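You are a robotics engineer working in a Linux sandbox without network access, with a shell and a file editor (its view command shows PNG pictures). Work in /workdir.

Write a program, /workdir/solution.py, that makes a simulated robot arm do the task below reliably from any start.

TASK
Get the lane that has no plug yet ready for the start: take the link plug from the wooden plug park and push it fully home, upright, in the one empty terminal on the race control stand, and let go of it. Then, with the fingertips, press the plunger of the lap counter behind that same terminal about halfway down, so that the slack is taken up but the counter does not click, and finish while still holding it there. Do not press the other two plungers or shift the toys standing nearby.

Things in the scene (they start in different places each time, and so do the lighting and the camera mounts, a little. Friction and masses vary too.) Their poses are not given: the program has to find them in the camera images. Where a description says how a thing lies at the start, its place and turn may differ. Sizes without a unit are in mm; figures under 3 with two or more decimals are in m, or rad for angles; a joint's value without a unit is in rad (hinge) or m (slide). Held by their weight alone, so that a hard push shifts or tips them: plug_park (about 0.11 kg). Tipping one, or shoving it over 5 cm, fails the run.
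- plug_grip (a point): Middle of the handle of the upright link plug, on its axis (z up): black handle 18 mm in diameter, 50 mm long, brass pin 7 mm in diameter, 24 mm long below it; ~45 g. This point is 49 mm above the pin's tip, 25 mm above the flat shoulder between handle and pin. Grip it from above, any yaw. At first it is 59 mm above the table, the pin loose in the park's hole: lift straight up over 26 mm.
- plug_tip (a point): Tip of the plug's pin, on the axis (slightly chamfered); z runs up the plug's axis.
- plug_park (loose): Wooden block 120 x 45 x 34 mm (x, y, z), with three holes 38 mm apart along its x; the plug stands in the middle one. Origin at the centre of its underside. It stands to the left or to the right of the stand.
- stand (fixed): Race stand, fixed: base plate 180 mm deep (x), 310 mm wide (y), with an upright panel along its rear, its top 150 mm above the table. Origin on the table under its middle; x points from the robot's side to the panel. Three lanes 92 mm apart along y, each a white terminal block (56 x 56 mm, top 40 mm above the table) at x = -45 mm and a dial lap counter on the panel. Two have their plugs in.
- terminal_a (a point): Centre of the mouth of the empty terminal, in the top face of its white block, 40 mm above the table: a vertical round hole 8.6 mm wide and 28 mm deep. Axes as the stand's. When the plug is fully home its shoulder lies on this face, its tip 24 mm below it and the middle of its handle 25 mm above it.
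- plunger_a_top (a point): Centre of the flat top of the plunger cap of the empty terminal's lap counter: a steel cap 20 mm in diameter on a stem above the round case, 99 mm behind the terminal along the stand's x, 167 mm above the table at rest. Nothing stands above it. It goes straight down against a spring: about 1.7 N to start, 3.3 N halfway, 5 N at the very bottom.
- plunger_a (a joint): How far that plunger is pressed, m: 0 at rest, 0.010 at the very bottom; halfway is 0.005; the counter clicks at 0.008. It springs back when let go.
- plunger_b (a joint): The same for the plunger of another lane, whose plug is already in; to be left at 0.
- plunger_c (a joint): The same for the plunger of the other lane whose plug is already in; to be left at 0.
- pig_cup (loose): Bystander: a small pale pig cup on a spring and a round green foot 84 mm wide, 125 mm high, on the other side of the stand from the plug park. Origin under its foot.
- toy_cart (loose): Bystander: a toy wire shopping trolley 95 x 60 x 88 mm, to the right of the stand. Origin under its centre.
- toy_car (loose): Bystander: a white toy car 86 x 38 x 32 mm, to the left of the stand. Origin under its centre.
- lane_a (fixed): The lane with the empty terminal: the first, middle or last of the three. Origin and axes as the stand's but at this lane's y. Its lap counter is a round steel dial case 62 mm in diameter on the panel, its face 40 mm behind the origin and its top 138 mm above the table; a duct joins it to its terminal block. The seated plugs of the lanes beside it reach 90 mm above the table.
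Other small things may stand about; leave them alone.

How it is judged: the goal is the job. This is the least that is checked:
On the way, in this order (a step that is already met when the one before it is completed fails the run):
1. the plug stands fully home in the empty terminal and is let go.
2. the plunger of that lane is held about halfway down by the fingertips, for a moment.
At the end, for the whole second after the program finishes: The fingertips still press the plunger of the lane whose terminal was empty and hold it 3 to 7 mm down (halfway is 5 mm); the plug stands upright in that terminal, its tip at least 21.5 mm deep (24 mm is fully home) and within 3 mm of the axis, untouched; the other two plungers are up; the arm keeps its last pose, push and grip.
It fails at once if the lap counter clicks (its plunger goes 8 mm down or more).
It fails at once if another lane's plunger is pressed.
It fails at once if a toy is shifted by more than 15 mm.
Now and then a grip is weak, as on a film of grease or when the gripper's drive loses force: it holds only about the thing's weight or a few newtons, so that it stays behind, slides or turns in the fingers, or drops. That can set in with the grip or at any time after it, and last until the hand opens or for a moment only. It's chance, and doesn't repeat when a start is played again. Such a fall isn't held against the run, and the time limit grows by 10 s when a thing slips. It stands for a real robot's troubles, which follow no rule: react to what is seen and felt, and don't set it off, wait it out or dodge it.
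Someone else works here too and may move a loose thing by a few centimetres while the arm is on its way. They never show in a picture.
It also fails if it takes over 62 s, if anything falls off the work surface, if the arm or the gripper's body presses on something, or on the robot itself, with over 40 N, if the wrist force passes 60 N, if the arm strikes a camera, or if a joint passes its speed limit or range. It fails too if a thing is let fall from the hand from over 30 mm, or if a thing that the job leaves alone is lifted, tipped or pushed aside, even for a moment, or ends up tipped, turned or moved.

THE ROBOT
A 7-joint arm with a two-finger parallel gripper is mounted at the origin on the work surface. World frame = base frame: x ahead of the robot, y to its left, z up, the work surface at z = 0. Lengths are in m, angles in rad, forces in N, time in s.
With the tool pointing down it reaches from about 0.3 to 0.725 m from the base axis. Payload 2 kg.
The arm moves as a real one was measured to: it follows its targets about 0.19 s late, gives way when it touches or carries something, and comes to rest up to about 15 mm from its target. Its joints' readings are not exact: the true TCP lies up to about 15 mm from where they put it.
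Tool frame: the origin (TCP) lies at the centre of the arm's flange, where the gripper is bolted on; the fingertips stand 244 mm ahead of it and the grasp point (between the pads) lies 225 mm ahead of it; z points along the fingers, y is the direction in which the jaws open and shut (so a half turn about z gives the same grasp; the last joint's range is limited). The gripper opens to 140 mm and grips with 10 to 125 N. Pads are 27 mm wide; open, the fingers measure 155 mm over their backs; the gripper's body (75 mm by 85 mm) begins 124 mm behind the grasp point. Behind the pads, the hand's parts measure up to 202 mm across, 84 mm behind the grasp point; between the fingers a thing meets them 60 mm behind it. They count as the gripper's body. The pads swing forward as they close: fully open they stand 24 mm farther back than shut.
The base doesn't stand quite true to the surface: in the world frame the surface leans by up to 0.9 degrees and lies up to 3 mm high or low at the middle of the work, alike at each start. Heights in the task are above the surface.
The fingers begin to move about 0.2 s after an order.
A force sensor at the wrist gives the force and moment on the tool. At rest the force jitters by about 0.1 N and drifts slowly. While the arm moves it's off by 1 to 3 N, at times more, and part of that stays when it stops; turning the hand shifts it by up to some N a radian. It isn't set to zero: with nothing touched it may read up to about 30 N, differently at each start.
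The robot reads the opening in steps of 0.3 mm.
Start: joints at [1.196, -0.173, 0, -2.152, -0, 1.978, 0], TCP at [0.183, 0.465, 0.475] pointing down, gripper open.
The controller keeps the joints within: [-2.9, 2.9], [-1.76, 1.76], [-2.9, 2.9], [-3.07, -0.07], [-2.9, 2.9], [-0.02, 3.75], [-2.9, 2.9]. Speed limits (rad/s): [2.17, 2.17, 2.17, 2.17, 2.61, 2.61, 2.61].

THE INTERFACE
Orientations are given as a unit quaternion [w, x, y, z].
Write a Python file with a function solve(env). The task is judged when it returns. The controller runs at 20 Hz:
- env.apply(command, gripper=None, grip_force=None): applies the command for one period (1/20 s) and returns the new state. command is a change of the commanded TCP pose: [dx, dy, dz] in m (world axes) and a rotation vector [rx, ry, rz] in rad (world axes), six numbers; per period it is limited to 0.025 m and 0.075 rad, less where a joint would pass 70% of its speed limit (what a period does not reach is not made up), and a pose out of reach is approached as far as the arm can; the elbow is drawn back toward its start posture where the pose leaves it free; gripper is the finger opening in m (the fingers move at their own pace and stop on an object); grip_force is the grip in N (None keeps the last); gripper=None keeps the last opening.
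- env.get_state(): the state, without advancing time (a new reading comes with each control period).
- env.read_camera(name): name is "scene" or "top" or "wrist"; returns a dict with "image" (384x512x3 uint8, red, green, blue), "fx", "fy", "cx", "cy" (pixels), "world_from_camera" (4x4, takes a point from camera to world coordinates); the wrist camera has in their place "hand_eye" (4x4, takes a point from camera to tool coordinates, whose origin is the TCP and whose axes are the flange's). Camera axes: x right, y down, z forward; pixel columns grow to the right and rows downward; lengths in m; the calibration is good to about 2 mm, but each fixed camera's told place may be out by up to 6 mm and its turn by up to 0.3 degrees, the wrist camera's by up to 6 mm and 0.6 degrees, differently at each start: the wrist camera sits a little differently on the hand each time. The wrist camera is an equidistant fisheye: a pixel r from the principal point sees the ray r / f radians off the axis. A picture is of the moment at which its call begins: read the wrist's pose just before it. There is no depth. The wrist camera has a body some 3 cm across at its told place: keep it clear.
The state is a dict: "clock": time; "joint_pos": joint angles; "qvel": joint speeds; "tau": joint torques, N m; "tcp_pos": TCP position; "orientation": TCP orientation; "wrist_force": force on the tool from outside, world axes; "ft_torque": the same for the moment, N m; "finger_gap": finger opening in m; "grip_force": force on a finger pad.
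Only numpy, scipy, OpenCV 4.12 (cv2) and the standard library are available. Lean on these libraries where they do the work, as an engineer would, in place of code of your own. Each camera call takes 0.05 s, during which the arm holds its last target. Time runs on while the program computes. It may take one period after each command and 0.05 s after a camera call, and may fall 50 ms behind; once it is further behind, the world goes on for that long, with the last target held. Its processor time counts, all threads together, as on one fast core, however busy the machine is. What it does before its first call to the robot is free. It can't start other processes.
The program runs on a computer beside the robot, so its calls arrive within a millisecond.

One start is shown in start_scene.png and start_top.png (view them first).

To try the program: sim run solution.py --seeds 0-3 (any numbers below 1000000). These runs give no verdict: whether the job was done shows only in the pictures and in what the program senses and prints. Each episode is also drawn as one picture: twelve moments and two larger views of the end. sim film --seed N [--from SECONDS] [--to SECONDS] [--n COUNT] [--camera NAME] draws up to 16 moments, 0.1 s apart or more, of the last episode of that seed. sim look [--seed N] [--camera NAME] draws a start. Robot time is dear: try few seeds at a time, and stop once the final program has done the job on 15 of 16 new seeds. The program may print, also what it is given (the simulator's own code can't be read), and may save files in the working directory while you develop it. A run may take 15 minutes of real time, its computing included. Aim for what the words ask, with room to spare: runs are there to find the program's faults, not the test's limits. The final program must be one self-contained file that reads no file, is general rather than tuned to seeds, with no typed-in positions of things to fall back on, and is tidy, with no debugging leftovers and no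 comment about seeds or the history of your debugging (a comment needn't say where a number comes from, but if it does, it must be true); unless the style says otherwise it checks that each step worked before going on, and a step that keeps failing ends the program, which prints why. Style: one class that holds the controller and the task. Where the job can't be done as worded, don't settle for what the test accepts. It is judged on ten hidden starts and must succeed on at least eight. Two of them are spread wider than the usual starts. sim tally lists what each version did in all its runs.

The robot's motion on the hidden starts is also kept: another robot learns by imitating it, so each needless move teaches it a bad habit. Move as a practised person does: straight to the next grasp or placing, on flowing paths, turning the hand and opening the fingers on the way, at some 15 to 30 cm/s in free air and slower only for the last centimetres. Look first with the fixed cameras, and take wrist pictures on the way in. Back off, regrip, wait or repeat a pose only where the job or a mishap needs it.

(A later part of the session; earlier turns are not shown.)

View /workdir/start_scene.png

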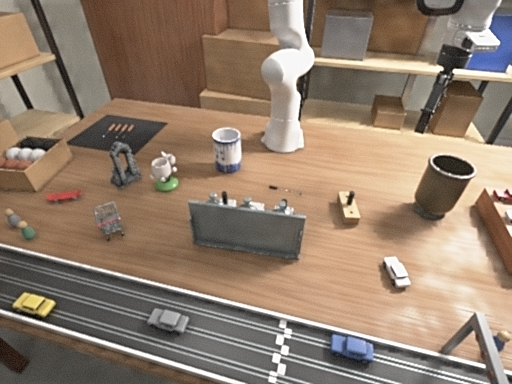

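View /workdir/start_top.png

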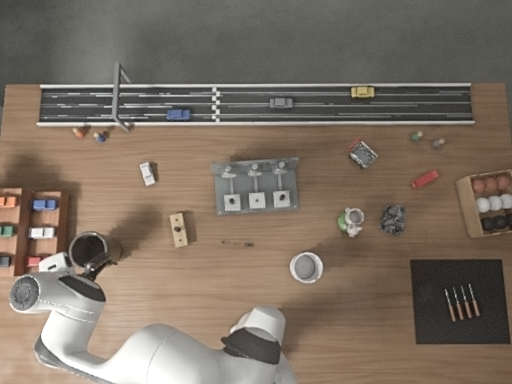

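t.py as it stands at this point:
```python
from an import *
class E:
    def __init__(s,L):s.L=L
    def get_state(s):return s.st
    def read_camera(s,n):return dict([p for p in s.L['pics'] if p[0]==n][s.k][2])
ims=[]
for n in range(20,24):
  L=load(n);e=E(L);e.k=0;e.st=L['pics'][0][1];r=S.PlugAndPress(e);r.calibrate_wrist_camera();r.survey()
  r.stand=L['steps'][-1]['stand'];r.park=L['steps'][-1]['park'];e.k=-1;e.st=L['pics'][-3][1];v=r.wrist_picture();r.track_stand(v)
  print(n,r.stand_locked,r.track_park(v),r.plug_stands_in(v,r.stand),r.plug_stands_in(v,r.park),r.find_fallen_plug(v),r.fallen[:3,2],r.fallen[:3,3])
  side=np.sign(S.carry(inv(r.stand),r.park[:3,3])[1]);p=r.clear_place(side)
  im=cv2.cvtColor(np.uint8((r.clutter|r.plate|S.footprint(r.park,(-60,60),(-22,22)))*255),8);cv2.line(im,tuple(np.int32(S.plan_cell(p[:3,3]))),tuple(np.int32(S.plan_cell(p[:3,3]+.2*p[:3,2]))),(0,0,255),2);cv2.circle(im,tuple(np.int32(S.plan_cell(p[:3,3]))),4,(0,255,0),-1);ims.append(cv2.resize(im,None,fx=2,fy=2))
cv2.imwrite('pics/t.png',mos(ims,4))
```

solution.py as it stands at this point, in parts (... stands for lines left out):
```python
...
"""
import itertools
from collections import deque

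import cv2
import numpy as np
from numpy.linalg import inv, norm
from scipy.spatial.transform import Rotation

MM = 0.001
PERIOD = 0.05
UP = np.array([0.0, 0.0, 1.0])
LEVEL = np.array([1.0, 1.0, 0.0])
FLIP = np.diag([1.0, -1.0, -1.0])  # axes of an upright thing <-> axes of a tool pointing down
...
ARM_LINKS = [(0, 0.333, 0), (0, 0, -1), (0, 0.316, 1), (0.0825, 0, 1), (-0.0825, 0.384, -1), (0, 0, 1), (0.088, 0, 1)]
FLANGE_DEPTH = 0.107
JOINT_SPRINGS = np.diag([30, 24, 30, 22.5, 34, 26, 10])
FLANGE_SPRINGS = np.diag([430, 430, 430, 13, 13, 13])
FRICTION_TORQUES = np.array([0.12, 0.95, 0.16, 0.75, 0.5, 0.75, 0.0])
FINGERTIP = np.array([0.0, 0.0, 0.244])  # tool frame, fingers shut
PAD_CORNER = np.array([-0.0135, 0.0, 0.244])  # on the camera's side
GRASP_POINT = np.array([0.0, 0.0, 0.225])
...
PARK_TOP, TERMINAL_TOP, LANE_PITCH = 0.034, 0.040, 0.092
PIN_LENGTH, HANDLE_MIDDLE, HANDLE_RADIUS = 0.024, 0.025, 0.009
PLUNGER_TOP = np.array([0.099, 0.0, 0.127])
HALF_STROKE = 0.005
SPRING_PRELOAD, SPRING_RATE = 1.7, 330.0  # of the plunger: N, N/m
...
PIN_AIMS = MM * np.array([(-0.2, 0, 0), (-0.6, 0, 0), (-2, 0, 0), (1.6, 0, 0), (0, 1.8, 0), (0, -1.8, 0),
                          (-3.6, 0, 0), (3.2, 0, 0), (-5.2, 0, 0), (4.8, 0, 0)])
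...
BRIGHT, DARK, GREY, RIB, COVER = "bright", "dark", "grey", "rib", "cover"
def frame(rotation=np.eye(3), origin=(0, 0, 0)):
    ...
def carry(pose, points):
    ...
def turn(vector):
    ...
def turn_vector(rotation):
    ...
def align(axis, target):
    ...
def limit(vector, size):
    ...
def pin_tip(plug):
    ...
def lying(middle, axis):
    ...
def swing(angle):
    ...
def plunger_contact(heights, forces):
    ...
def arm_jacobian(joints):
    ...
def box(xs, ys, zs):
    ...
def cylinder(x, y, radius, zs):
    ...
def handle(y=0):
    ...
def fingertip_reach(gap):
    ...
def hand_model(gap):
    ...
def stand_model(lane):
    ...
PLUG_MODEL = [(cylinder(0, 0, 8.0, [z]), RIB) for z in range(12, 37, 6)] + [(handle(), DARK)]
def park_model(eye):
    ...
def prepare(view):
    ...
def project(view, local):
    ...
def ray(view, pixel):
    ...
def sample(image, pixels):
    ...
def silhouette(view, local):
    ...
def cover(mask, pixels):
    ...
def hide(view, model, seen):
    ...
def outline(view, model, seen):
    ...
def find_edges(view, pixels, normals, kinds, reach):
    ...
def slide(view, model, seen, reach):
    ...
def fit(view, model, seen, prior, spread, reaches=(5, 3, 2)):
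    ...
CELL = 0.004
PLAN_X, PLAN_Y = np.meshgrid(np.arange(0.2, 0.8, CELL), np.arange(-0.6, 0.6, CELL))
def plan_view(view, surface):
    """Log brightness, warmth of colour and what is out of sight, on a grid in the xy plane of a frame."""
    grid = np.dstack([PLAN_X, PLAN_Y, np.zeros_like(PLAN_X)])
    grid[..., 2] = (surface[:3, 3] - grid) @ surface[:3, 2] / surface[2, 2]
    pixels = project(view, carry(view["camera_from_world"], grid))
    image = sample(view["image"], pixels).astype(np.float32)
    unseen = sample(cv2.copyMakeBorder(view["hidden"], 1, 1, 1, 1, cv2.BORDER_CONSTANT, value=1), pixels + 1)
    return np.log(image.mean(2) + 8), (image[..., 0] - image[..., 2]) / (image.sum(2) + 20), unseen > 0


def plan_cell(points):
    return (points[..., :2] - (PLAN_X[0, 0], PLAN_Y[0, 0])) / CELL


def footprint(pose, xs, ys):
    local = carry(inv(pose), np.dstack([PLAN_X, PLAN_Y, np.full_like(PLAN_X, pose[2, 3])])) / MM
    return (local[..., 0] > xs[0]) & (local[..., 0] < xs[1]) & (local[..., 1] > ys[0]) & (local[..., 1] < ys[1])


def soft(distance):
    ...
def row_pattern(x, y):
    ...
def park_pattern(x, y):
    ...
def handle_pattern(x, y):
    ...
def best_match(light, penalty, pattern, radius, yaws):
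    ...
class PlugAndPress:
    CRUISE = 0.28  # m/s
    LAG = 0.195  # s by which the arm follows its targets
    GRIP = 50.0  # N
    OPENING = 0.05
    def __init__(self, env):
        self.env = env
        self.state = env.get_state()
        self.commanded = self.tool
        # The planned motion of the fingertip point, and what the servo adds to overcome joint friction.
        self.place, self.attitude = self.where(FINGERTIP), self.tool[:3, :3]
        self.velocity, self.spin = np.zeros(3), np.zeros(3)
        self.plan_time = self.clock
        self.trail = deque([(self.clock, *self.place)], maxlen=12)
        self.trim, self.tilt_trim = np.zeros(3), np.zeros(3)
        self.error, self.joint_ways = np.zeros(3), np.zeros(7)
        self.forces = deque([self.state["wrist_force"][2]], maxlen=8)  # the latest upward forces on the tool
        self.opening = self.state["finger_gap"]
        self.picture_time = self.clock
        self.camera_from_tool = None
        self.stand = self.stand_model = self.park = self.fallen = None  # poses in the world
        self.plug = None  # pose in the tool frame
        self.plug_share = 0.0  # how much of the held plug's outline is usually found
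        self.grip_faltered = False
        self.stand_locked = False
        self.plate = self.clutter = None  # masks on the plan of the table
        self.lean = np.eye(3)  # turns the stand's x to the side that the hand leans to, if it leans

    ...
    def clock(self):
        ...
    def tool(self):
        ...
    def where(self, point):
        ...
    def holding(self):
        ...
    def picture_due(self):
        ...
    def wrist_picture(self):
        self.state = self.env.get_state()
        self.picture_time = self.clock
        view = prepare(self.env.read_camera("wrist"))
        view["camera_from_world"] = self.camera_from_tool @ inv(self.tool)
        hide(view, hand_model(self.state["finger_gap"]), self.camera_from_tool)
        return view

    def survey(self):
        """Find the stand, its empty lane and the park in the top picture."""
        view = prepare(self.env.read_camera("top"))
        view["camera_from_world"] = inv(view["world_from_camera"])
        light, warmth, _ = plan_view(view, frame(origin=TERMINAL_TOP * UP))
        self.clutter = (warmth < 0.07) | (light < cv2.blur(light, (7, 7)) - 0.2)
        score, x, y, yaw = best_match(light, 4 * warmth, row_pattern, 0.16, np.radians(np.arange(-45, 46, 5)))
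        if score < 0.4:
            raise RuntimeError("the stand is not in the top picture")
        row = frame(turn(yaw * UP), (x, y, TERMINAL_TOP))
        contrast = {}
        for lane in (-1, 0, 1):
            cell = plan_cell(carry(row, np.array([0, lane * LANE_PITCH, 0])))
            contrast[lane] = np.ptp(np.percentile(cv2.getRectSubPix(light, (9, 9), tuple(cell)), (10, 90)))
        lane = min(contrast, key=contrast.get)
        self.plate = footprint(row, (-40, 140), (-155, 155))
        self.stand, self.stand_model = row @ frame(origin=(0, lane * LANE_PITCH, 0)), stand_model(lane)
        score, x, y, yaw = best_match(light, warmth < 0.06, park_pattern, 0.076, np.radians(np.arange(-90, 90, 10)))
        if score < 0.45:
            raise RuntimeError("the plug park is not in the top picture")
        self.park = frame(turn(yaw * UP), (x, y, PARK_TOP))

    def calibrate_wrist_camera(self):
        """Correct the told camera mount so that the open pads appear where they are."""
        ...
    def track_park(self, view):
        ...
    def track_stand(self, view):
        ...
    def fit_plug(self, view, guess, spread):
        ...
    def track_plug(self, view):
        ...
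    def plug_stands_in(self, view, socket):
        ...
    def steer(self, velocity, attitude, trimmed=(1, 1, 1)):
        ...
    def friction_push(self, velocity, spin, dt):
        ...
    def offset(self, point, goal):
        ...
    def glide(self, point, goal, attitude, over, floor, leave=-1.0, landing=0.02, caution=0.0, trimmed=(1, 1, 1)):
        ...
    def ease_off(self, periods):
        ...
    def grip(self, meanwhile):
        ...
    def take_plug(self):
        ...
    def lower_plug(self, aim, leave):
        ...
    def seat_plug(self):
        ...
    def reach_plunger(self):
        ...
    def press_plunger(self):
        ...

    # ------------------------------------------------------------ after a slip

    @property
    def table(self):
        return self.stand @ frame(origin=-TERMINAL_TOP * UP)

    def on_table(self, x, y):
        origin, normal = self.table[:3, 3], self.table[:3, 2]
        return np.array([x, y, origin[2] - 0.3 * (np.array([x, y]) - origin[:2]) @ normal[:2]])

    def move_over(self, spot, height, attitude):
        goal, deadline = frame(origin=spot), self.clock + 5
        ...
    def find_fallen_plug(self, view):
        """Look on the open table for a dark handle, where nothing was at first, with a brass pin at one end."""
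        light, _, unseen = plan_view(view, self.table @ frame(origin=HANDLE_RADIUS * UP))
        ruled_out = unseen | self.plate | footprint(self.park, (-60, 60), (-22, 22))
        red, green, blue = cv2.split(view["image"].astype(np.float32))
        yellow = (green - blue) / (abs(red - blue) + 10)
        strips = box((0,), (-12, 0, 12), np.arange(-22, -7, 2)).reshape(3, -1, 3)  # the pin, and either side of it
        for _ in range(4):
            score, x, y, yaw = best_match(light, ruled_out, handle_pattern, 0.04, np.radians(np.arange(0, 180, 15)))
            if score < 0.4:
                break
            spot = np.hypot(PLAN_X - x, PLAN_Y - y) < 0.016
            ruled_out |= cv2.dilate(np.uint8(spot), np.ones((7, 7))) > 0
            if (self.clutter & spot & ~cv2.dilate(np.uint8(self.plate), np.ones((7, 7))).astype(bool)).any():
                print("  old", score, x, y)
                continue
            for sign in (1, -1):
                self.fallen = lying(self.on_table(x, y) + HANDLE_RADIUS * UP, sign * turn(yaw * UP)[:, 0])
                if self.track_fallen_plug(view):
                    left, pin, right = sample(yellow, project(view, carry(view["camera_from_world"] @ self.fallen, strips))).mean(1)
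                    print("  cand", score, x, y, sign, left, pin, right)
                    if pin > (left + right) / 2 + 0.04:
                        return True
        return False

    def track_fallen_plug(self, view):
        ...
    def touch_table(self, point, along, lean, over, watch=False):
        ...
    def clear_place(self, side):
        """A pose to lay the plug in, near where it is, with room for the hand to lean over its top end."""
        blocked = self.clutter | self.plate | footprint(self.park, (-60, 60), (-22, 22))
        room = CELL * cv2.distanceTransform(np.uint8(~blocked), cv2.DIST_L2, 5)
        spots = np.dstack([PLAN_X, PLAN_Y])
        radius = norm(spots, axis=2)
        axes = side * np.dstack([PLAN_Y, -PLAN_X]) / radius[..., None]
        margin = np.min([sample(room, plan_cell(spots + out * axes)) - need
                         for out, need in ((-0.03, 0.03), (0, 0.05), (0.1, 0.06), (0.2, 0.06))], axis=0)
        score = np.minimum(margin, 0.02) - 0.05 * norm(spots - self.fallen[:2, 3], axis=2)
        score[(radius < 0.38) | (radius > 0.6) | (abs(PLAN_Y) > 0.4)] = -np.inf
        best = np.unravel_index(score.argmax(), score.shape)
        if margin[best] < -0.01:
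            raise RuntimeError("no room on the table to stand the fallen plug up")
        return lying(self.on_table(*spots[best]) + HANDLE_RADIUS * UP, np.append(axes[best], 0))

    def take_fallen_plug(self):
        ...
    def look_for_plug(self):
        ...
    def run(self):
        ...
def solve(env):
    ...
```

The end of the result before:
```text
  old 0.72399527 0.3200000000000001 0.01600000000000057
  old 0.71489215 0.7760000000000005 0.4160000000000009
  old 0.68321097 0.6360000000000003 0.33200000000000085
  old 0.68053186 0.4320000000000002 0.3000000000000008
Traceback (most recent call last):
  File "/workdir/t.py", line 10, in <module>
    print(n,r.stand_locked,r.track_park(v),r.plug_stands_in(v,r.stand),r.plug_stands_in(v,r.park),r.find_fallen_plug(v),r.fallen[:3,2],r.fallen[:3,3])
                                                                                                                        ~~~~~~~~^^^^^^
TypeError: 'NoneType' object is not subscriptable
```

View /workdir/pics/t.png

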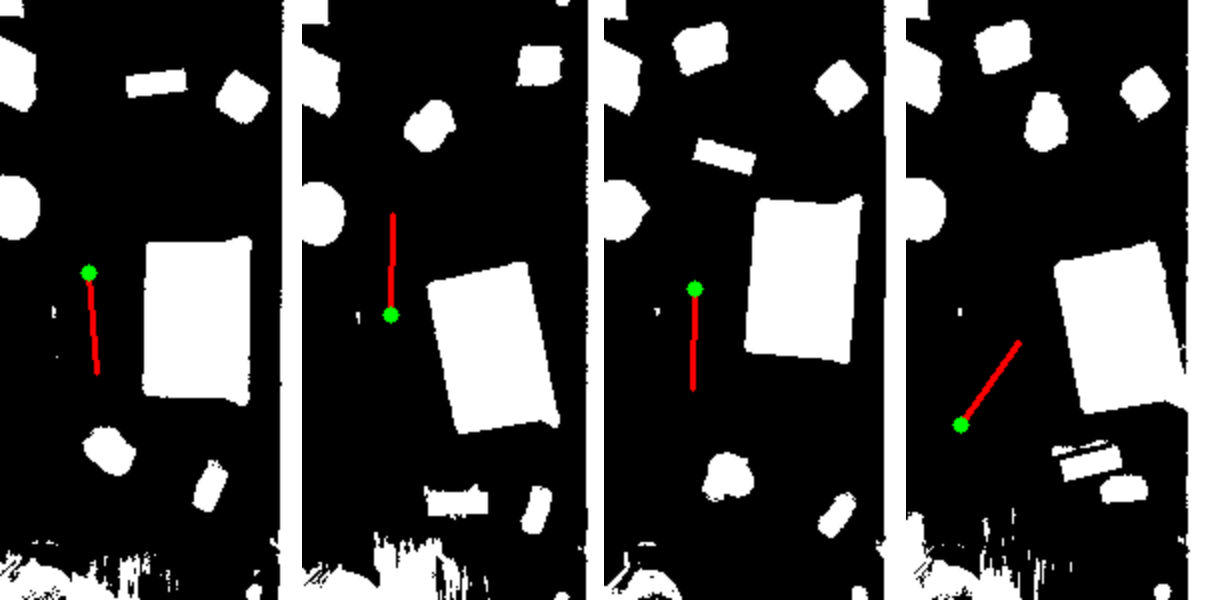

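```bash
cd /workdir; python3 - <<'E'
s=open('solution.py').read()
def rep(a,b):
    global s
    assert s.count(a)==1,(a,s.count(a)); s=s.replace(a,b)
a=s.index("            spot = np.hypot(PLAN_X - x");b=s.index("            for sign in (1, -1)")
s=s[:a]+"            ruled_out |= np.hypot(PLAN_X - x, PLAN_Y - y) < 0.025\n"+s[b:]
rep("        ruled_out = unseen | self.plate | footprint(self.park, (-60, 60), (-22, 22))\n","        ruled_out = unseen | binary_dilation(self.clutter, iterations=6) | self.fixtures()\n")
rep("self.clutter | self.plate | footprint(self.park, (-60, 60), (-22, 22))","self.clutter | self.fixtures()")
rep("        self.clutter = (warmth < 0.07) | (light < cv2.blur(light, (7, 7)) - 0.2)\n","")
rep("        self.plate = footprint(row, (-40, 140), (-155, 155))\n","")
rep('''        self.park = frame(turn(yaw * UP), (x, y, PARK_TOP))
''','''        self.park = frame(turn(yaw * UP), (x, y, PARK_TOP))
        self.lane = lane
        self.clutter = ((warmth < 0.07) | (light < cv2.blur(light, (7, 7)) - 0.2)) & ~self.fixtures(margin=25)
''')
rep('''    def on_table(''','''    def fixtures(self, margin=0):
        """The stand and the park on the plan of the table."""
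        middle = self.stand @ frame(origin=(0.05, -self.lane * LANE_PITCH, 0))
        return footprint(middle, 90 + margin, 155 + margin) | footprint(self.park, 60 + margin, 22 + margin)

    def on_table(''')
rep("def footprint(pose, xs, ys):","def footprint(pose, half_length, half_width):")
rep("    return (local[..., 0] > xs[0]) & (local[..., 0] < xs[1]) & (local[..., 1] > ys[0]) & (local[..., 1] < ys[1])","    return (abs(local[..., 0]) < half_length) & (abs(local[..., 1]) < half_width)")
rep("        self.plate = self.clutter = None  # masks on the plan of the table\n","        self.lane = None  # the empty one: -1, 0 or 1 along the stand's y\n        self.clutter = None  # where other things stood at first, on the plan of the table\n")
rep("from scipy.spatial","from scipy.ndimage import binary_dilation\nfrom scipy.spatial")
open('solution.py','w').write(s)
E
sed -i 's/,r.fallen\[:3,2\],r.fallen\[:3,3\])/,r.fallen[:3,2:].T if r.fallen is not None else 0);r.fallen=r.park if r.fallen is None else r.fallen/; s/r.clutter|r.plate|S.footprint(r.park,(-60,60),(-22,22))/r.clutter|r.fixtures()/' t.py; python3 t.py
```

```text
  cand 0.6199442 0.5640000000000003 -0.1639999999999996 1 0.342882 0.4266176 0.346204
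20 True False False False True [[ 0.28  0.96  0.  ]
 [ 0.56 -0.18  0.01]]
  cand 0.5006629 0.5520000000000003 0.44800000000000095 1 0.32791388 0.3247268 0.41997796
  cand 0.5006629 0.5520000000000003 0.44800000000000095 -1 0.38817245 0.34005788 0.34191108
21 True True False False False [[-1.    0.    0.  ]
 [ 0.56  0.45  0.01]]
  cand 0.5934198 0.5120000000000002 -0.2759999999999997 1 0.3262778 0.32924443 0.33593315
  cand 0.5934198 0.5120000000000002 -0.2759999999999997 -1 0.33259726 0.3137136 0.4265154
22 True False False False False [[-0.87 -0.5  -0.  ]
 [ 0.48  0.48  0.01]]
  cand 0.74143946 0.3920000000000002 0.2520000000000008 1 0.3705881 0.3673379 0.3735116
  cand 0.74143946 0.3920000000000002 0.2520000000000008 -1 0.37274647 0.344877 0.41925535
  cand 0.5039065 0.4120000000000002 -0.007999999999999452 1 0.37746024 0.37189937 0.36193115
23 True True False False False [[-0.   -1.   -0.  ]
 [ 0.41  0.02  0.01]]
```

```bash
cd /workdir; cat > t2.py <<'E'
exec(open('t.py').read().split('ims=[]')[0])
ims=[];t0=S.PlugAndPress.track_fallen_plug
def tr(s,v):
    ok=t0(s,v);se=v['camera_from_world']@s.fallen;c=np.int32(S.project(v,se[:3,3]))
    R,G,B=cv2.split(v['image'].astype('f4'));y=np.uint8(np.clip(((G-B)/(abs(R-B)+10)-.2)*600,0,255))
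    for src in (v['image'][...,::-1],cv2.cvtColor(y,8)):
        im=cv2.resize(np.pad(src,((50,50),(50,50),(0,0)))[c[1]:c[1]+100,c[0]:c[0]+100],None,fx=4,fy=4)
        for p in S.project(v,np.vstack([S.silhouette(v,S.carry(se,S.handle()))[::2],S.carry(se,S.box((0,),(-12,0,12),(-22,-8)))])):cv2.circle(im,tuple(np.int32((p-c+50.5)*4)),1,(0,255*ok,255-255*ok),-1)
        ims.append(im)
    return ok
S.PlugAndPress.track_fallen_plug=tr
for n in (20,23):
  L=load(n);e=E(L);e.k=0;e.st=L['pics'][0][1];r=S.PlugAndPress(e);r.calibrate_wrist_camera();r.survey()
  r.stand=L['steps'][-1]['stand'];r.park=L['steps'][-1]['park'];e.k=-1;e.st=L['pics'][-3][1];v=r.wrist_picture();r.track_stand(v);r.find_fallen_plug(v)
cv2.imwrite('pics/t.png',mos(ims[:8],4))
E
python3 t2.py
```

View /workdir/pics/t.png

```text
Traceback (most recent call last):
  File "/workdir/t2.py", line 14, in <module>
    r.stand=L['steps'][-1]['stand'];r.park=L['steps'][-1]['park'];e.k=-1;e.st=L['pics'][-3][1];v=r.wrist_picture();r.track_stand(v);r.find_fallen_plug(v)
                                                                                                                                    ~~~~~~~~~~~~~~~~~~^^^
  File "/workdir/solution.py", line 775, in find_fallen_plug
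    if self.track_fallen_plug(view):
       ~~~~~~~~~~~~~~~~~~~~~~^^^^^^
  File "/workdir/t2.py", line 8, in tr
    for p in S.project(v,np.vstack([S.silhouette(v,S.carry(se,S.handle()))[::2],S.carry(se,S.box((0,),(-12,0,12),(-22,-8)))])):cv2.circle(im,tuple(np.int32((p-c+50.5)*4)),1,(0,255*ok,255-255*ok),-1)
                                                                                                                               ~~~~~~~~~~^^^^^^^^^^^^^^^^^^^^^^^^^^^^^^^^^^^^^^^^^^^^^^^^^^^^^^^^^^^^^
cv2.error: OpenCV(4.12.0) :-1: error: (-5:Bad argument) in function 'circle'
> Overload resolution failed:
>  - Scalar value for argument 'color' is not numeric
>  - Scalar value for argument 'color' is not numeric
```

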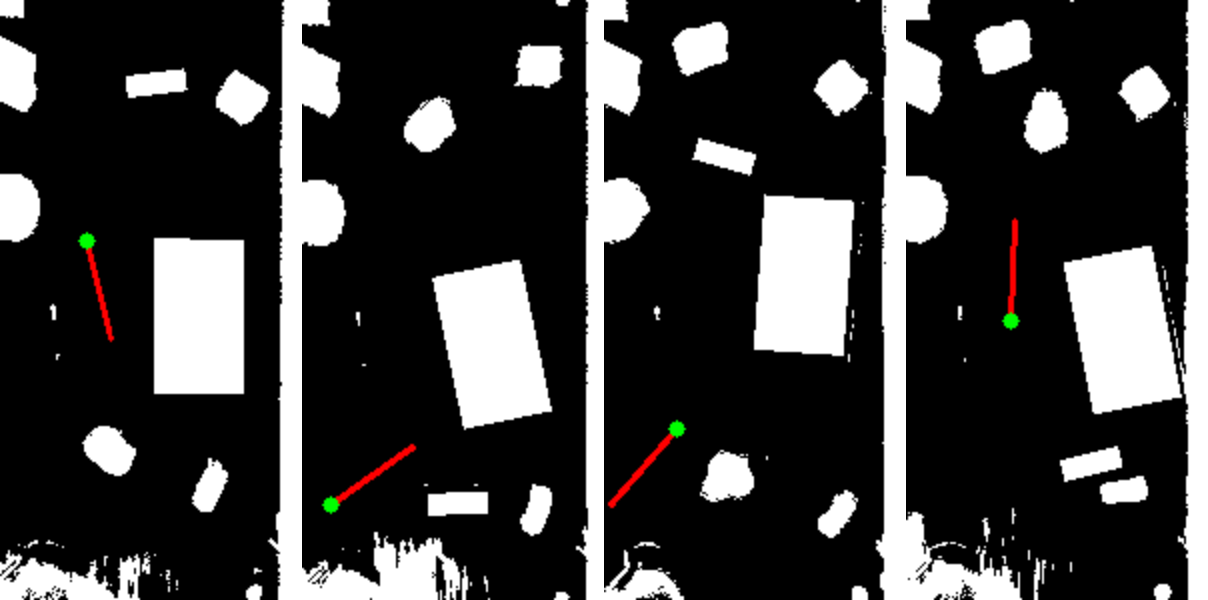

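```bash
cd /workdir; wc -l solution.py; sed -i 's/ok=t0(s,v)/ok=int(t0(s,v))/' t2.py; python3 t2.py
```

View /workdir/pics/t.png

```text
890 solution.py
  cand 0.6199442 0.5640000000000003 -0.1639999999999996 1 0.342882 0.4266176 0.346204
  cand 0.74143946 0.3920000000000002 0.2520000000000008 1 0.3705881 0.3673379 0.3735116
  cand 0.74143946 0.3920000000000002 0.2520000000000008 -1 0.37274647 0.344877 0.41925535
```

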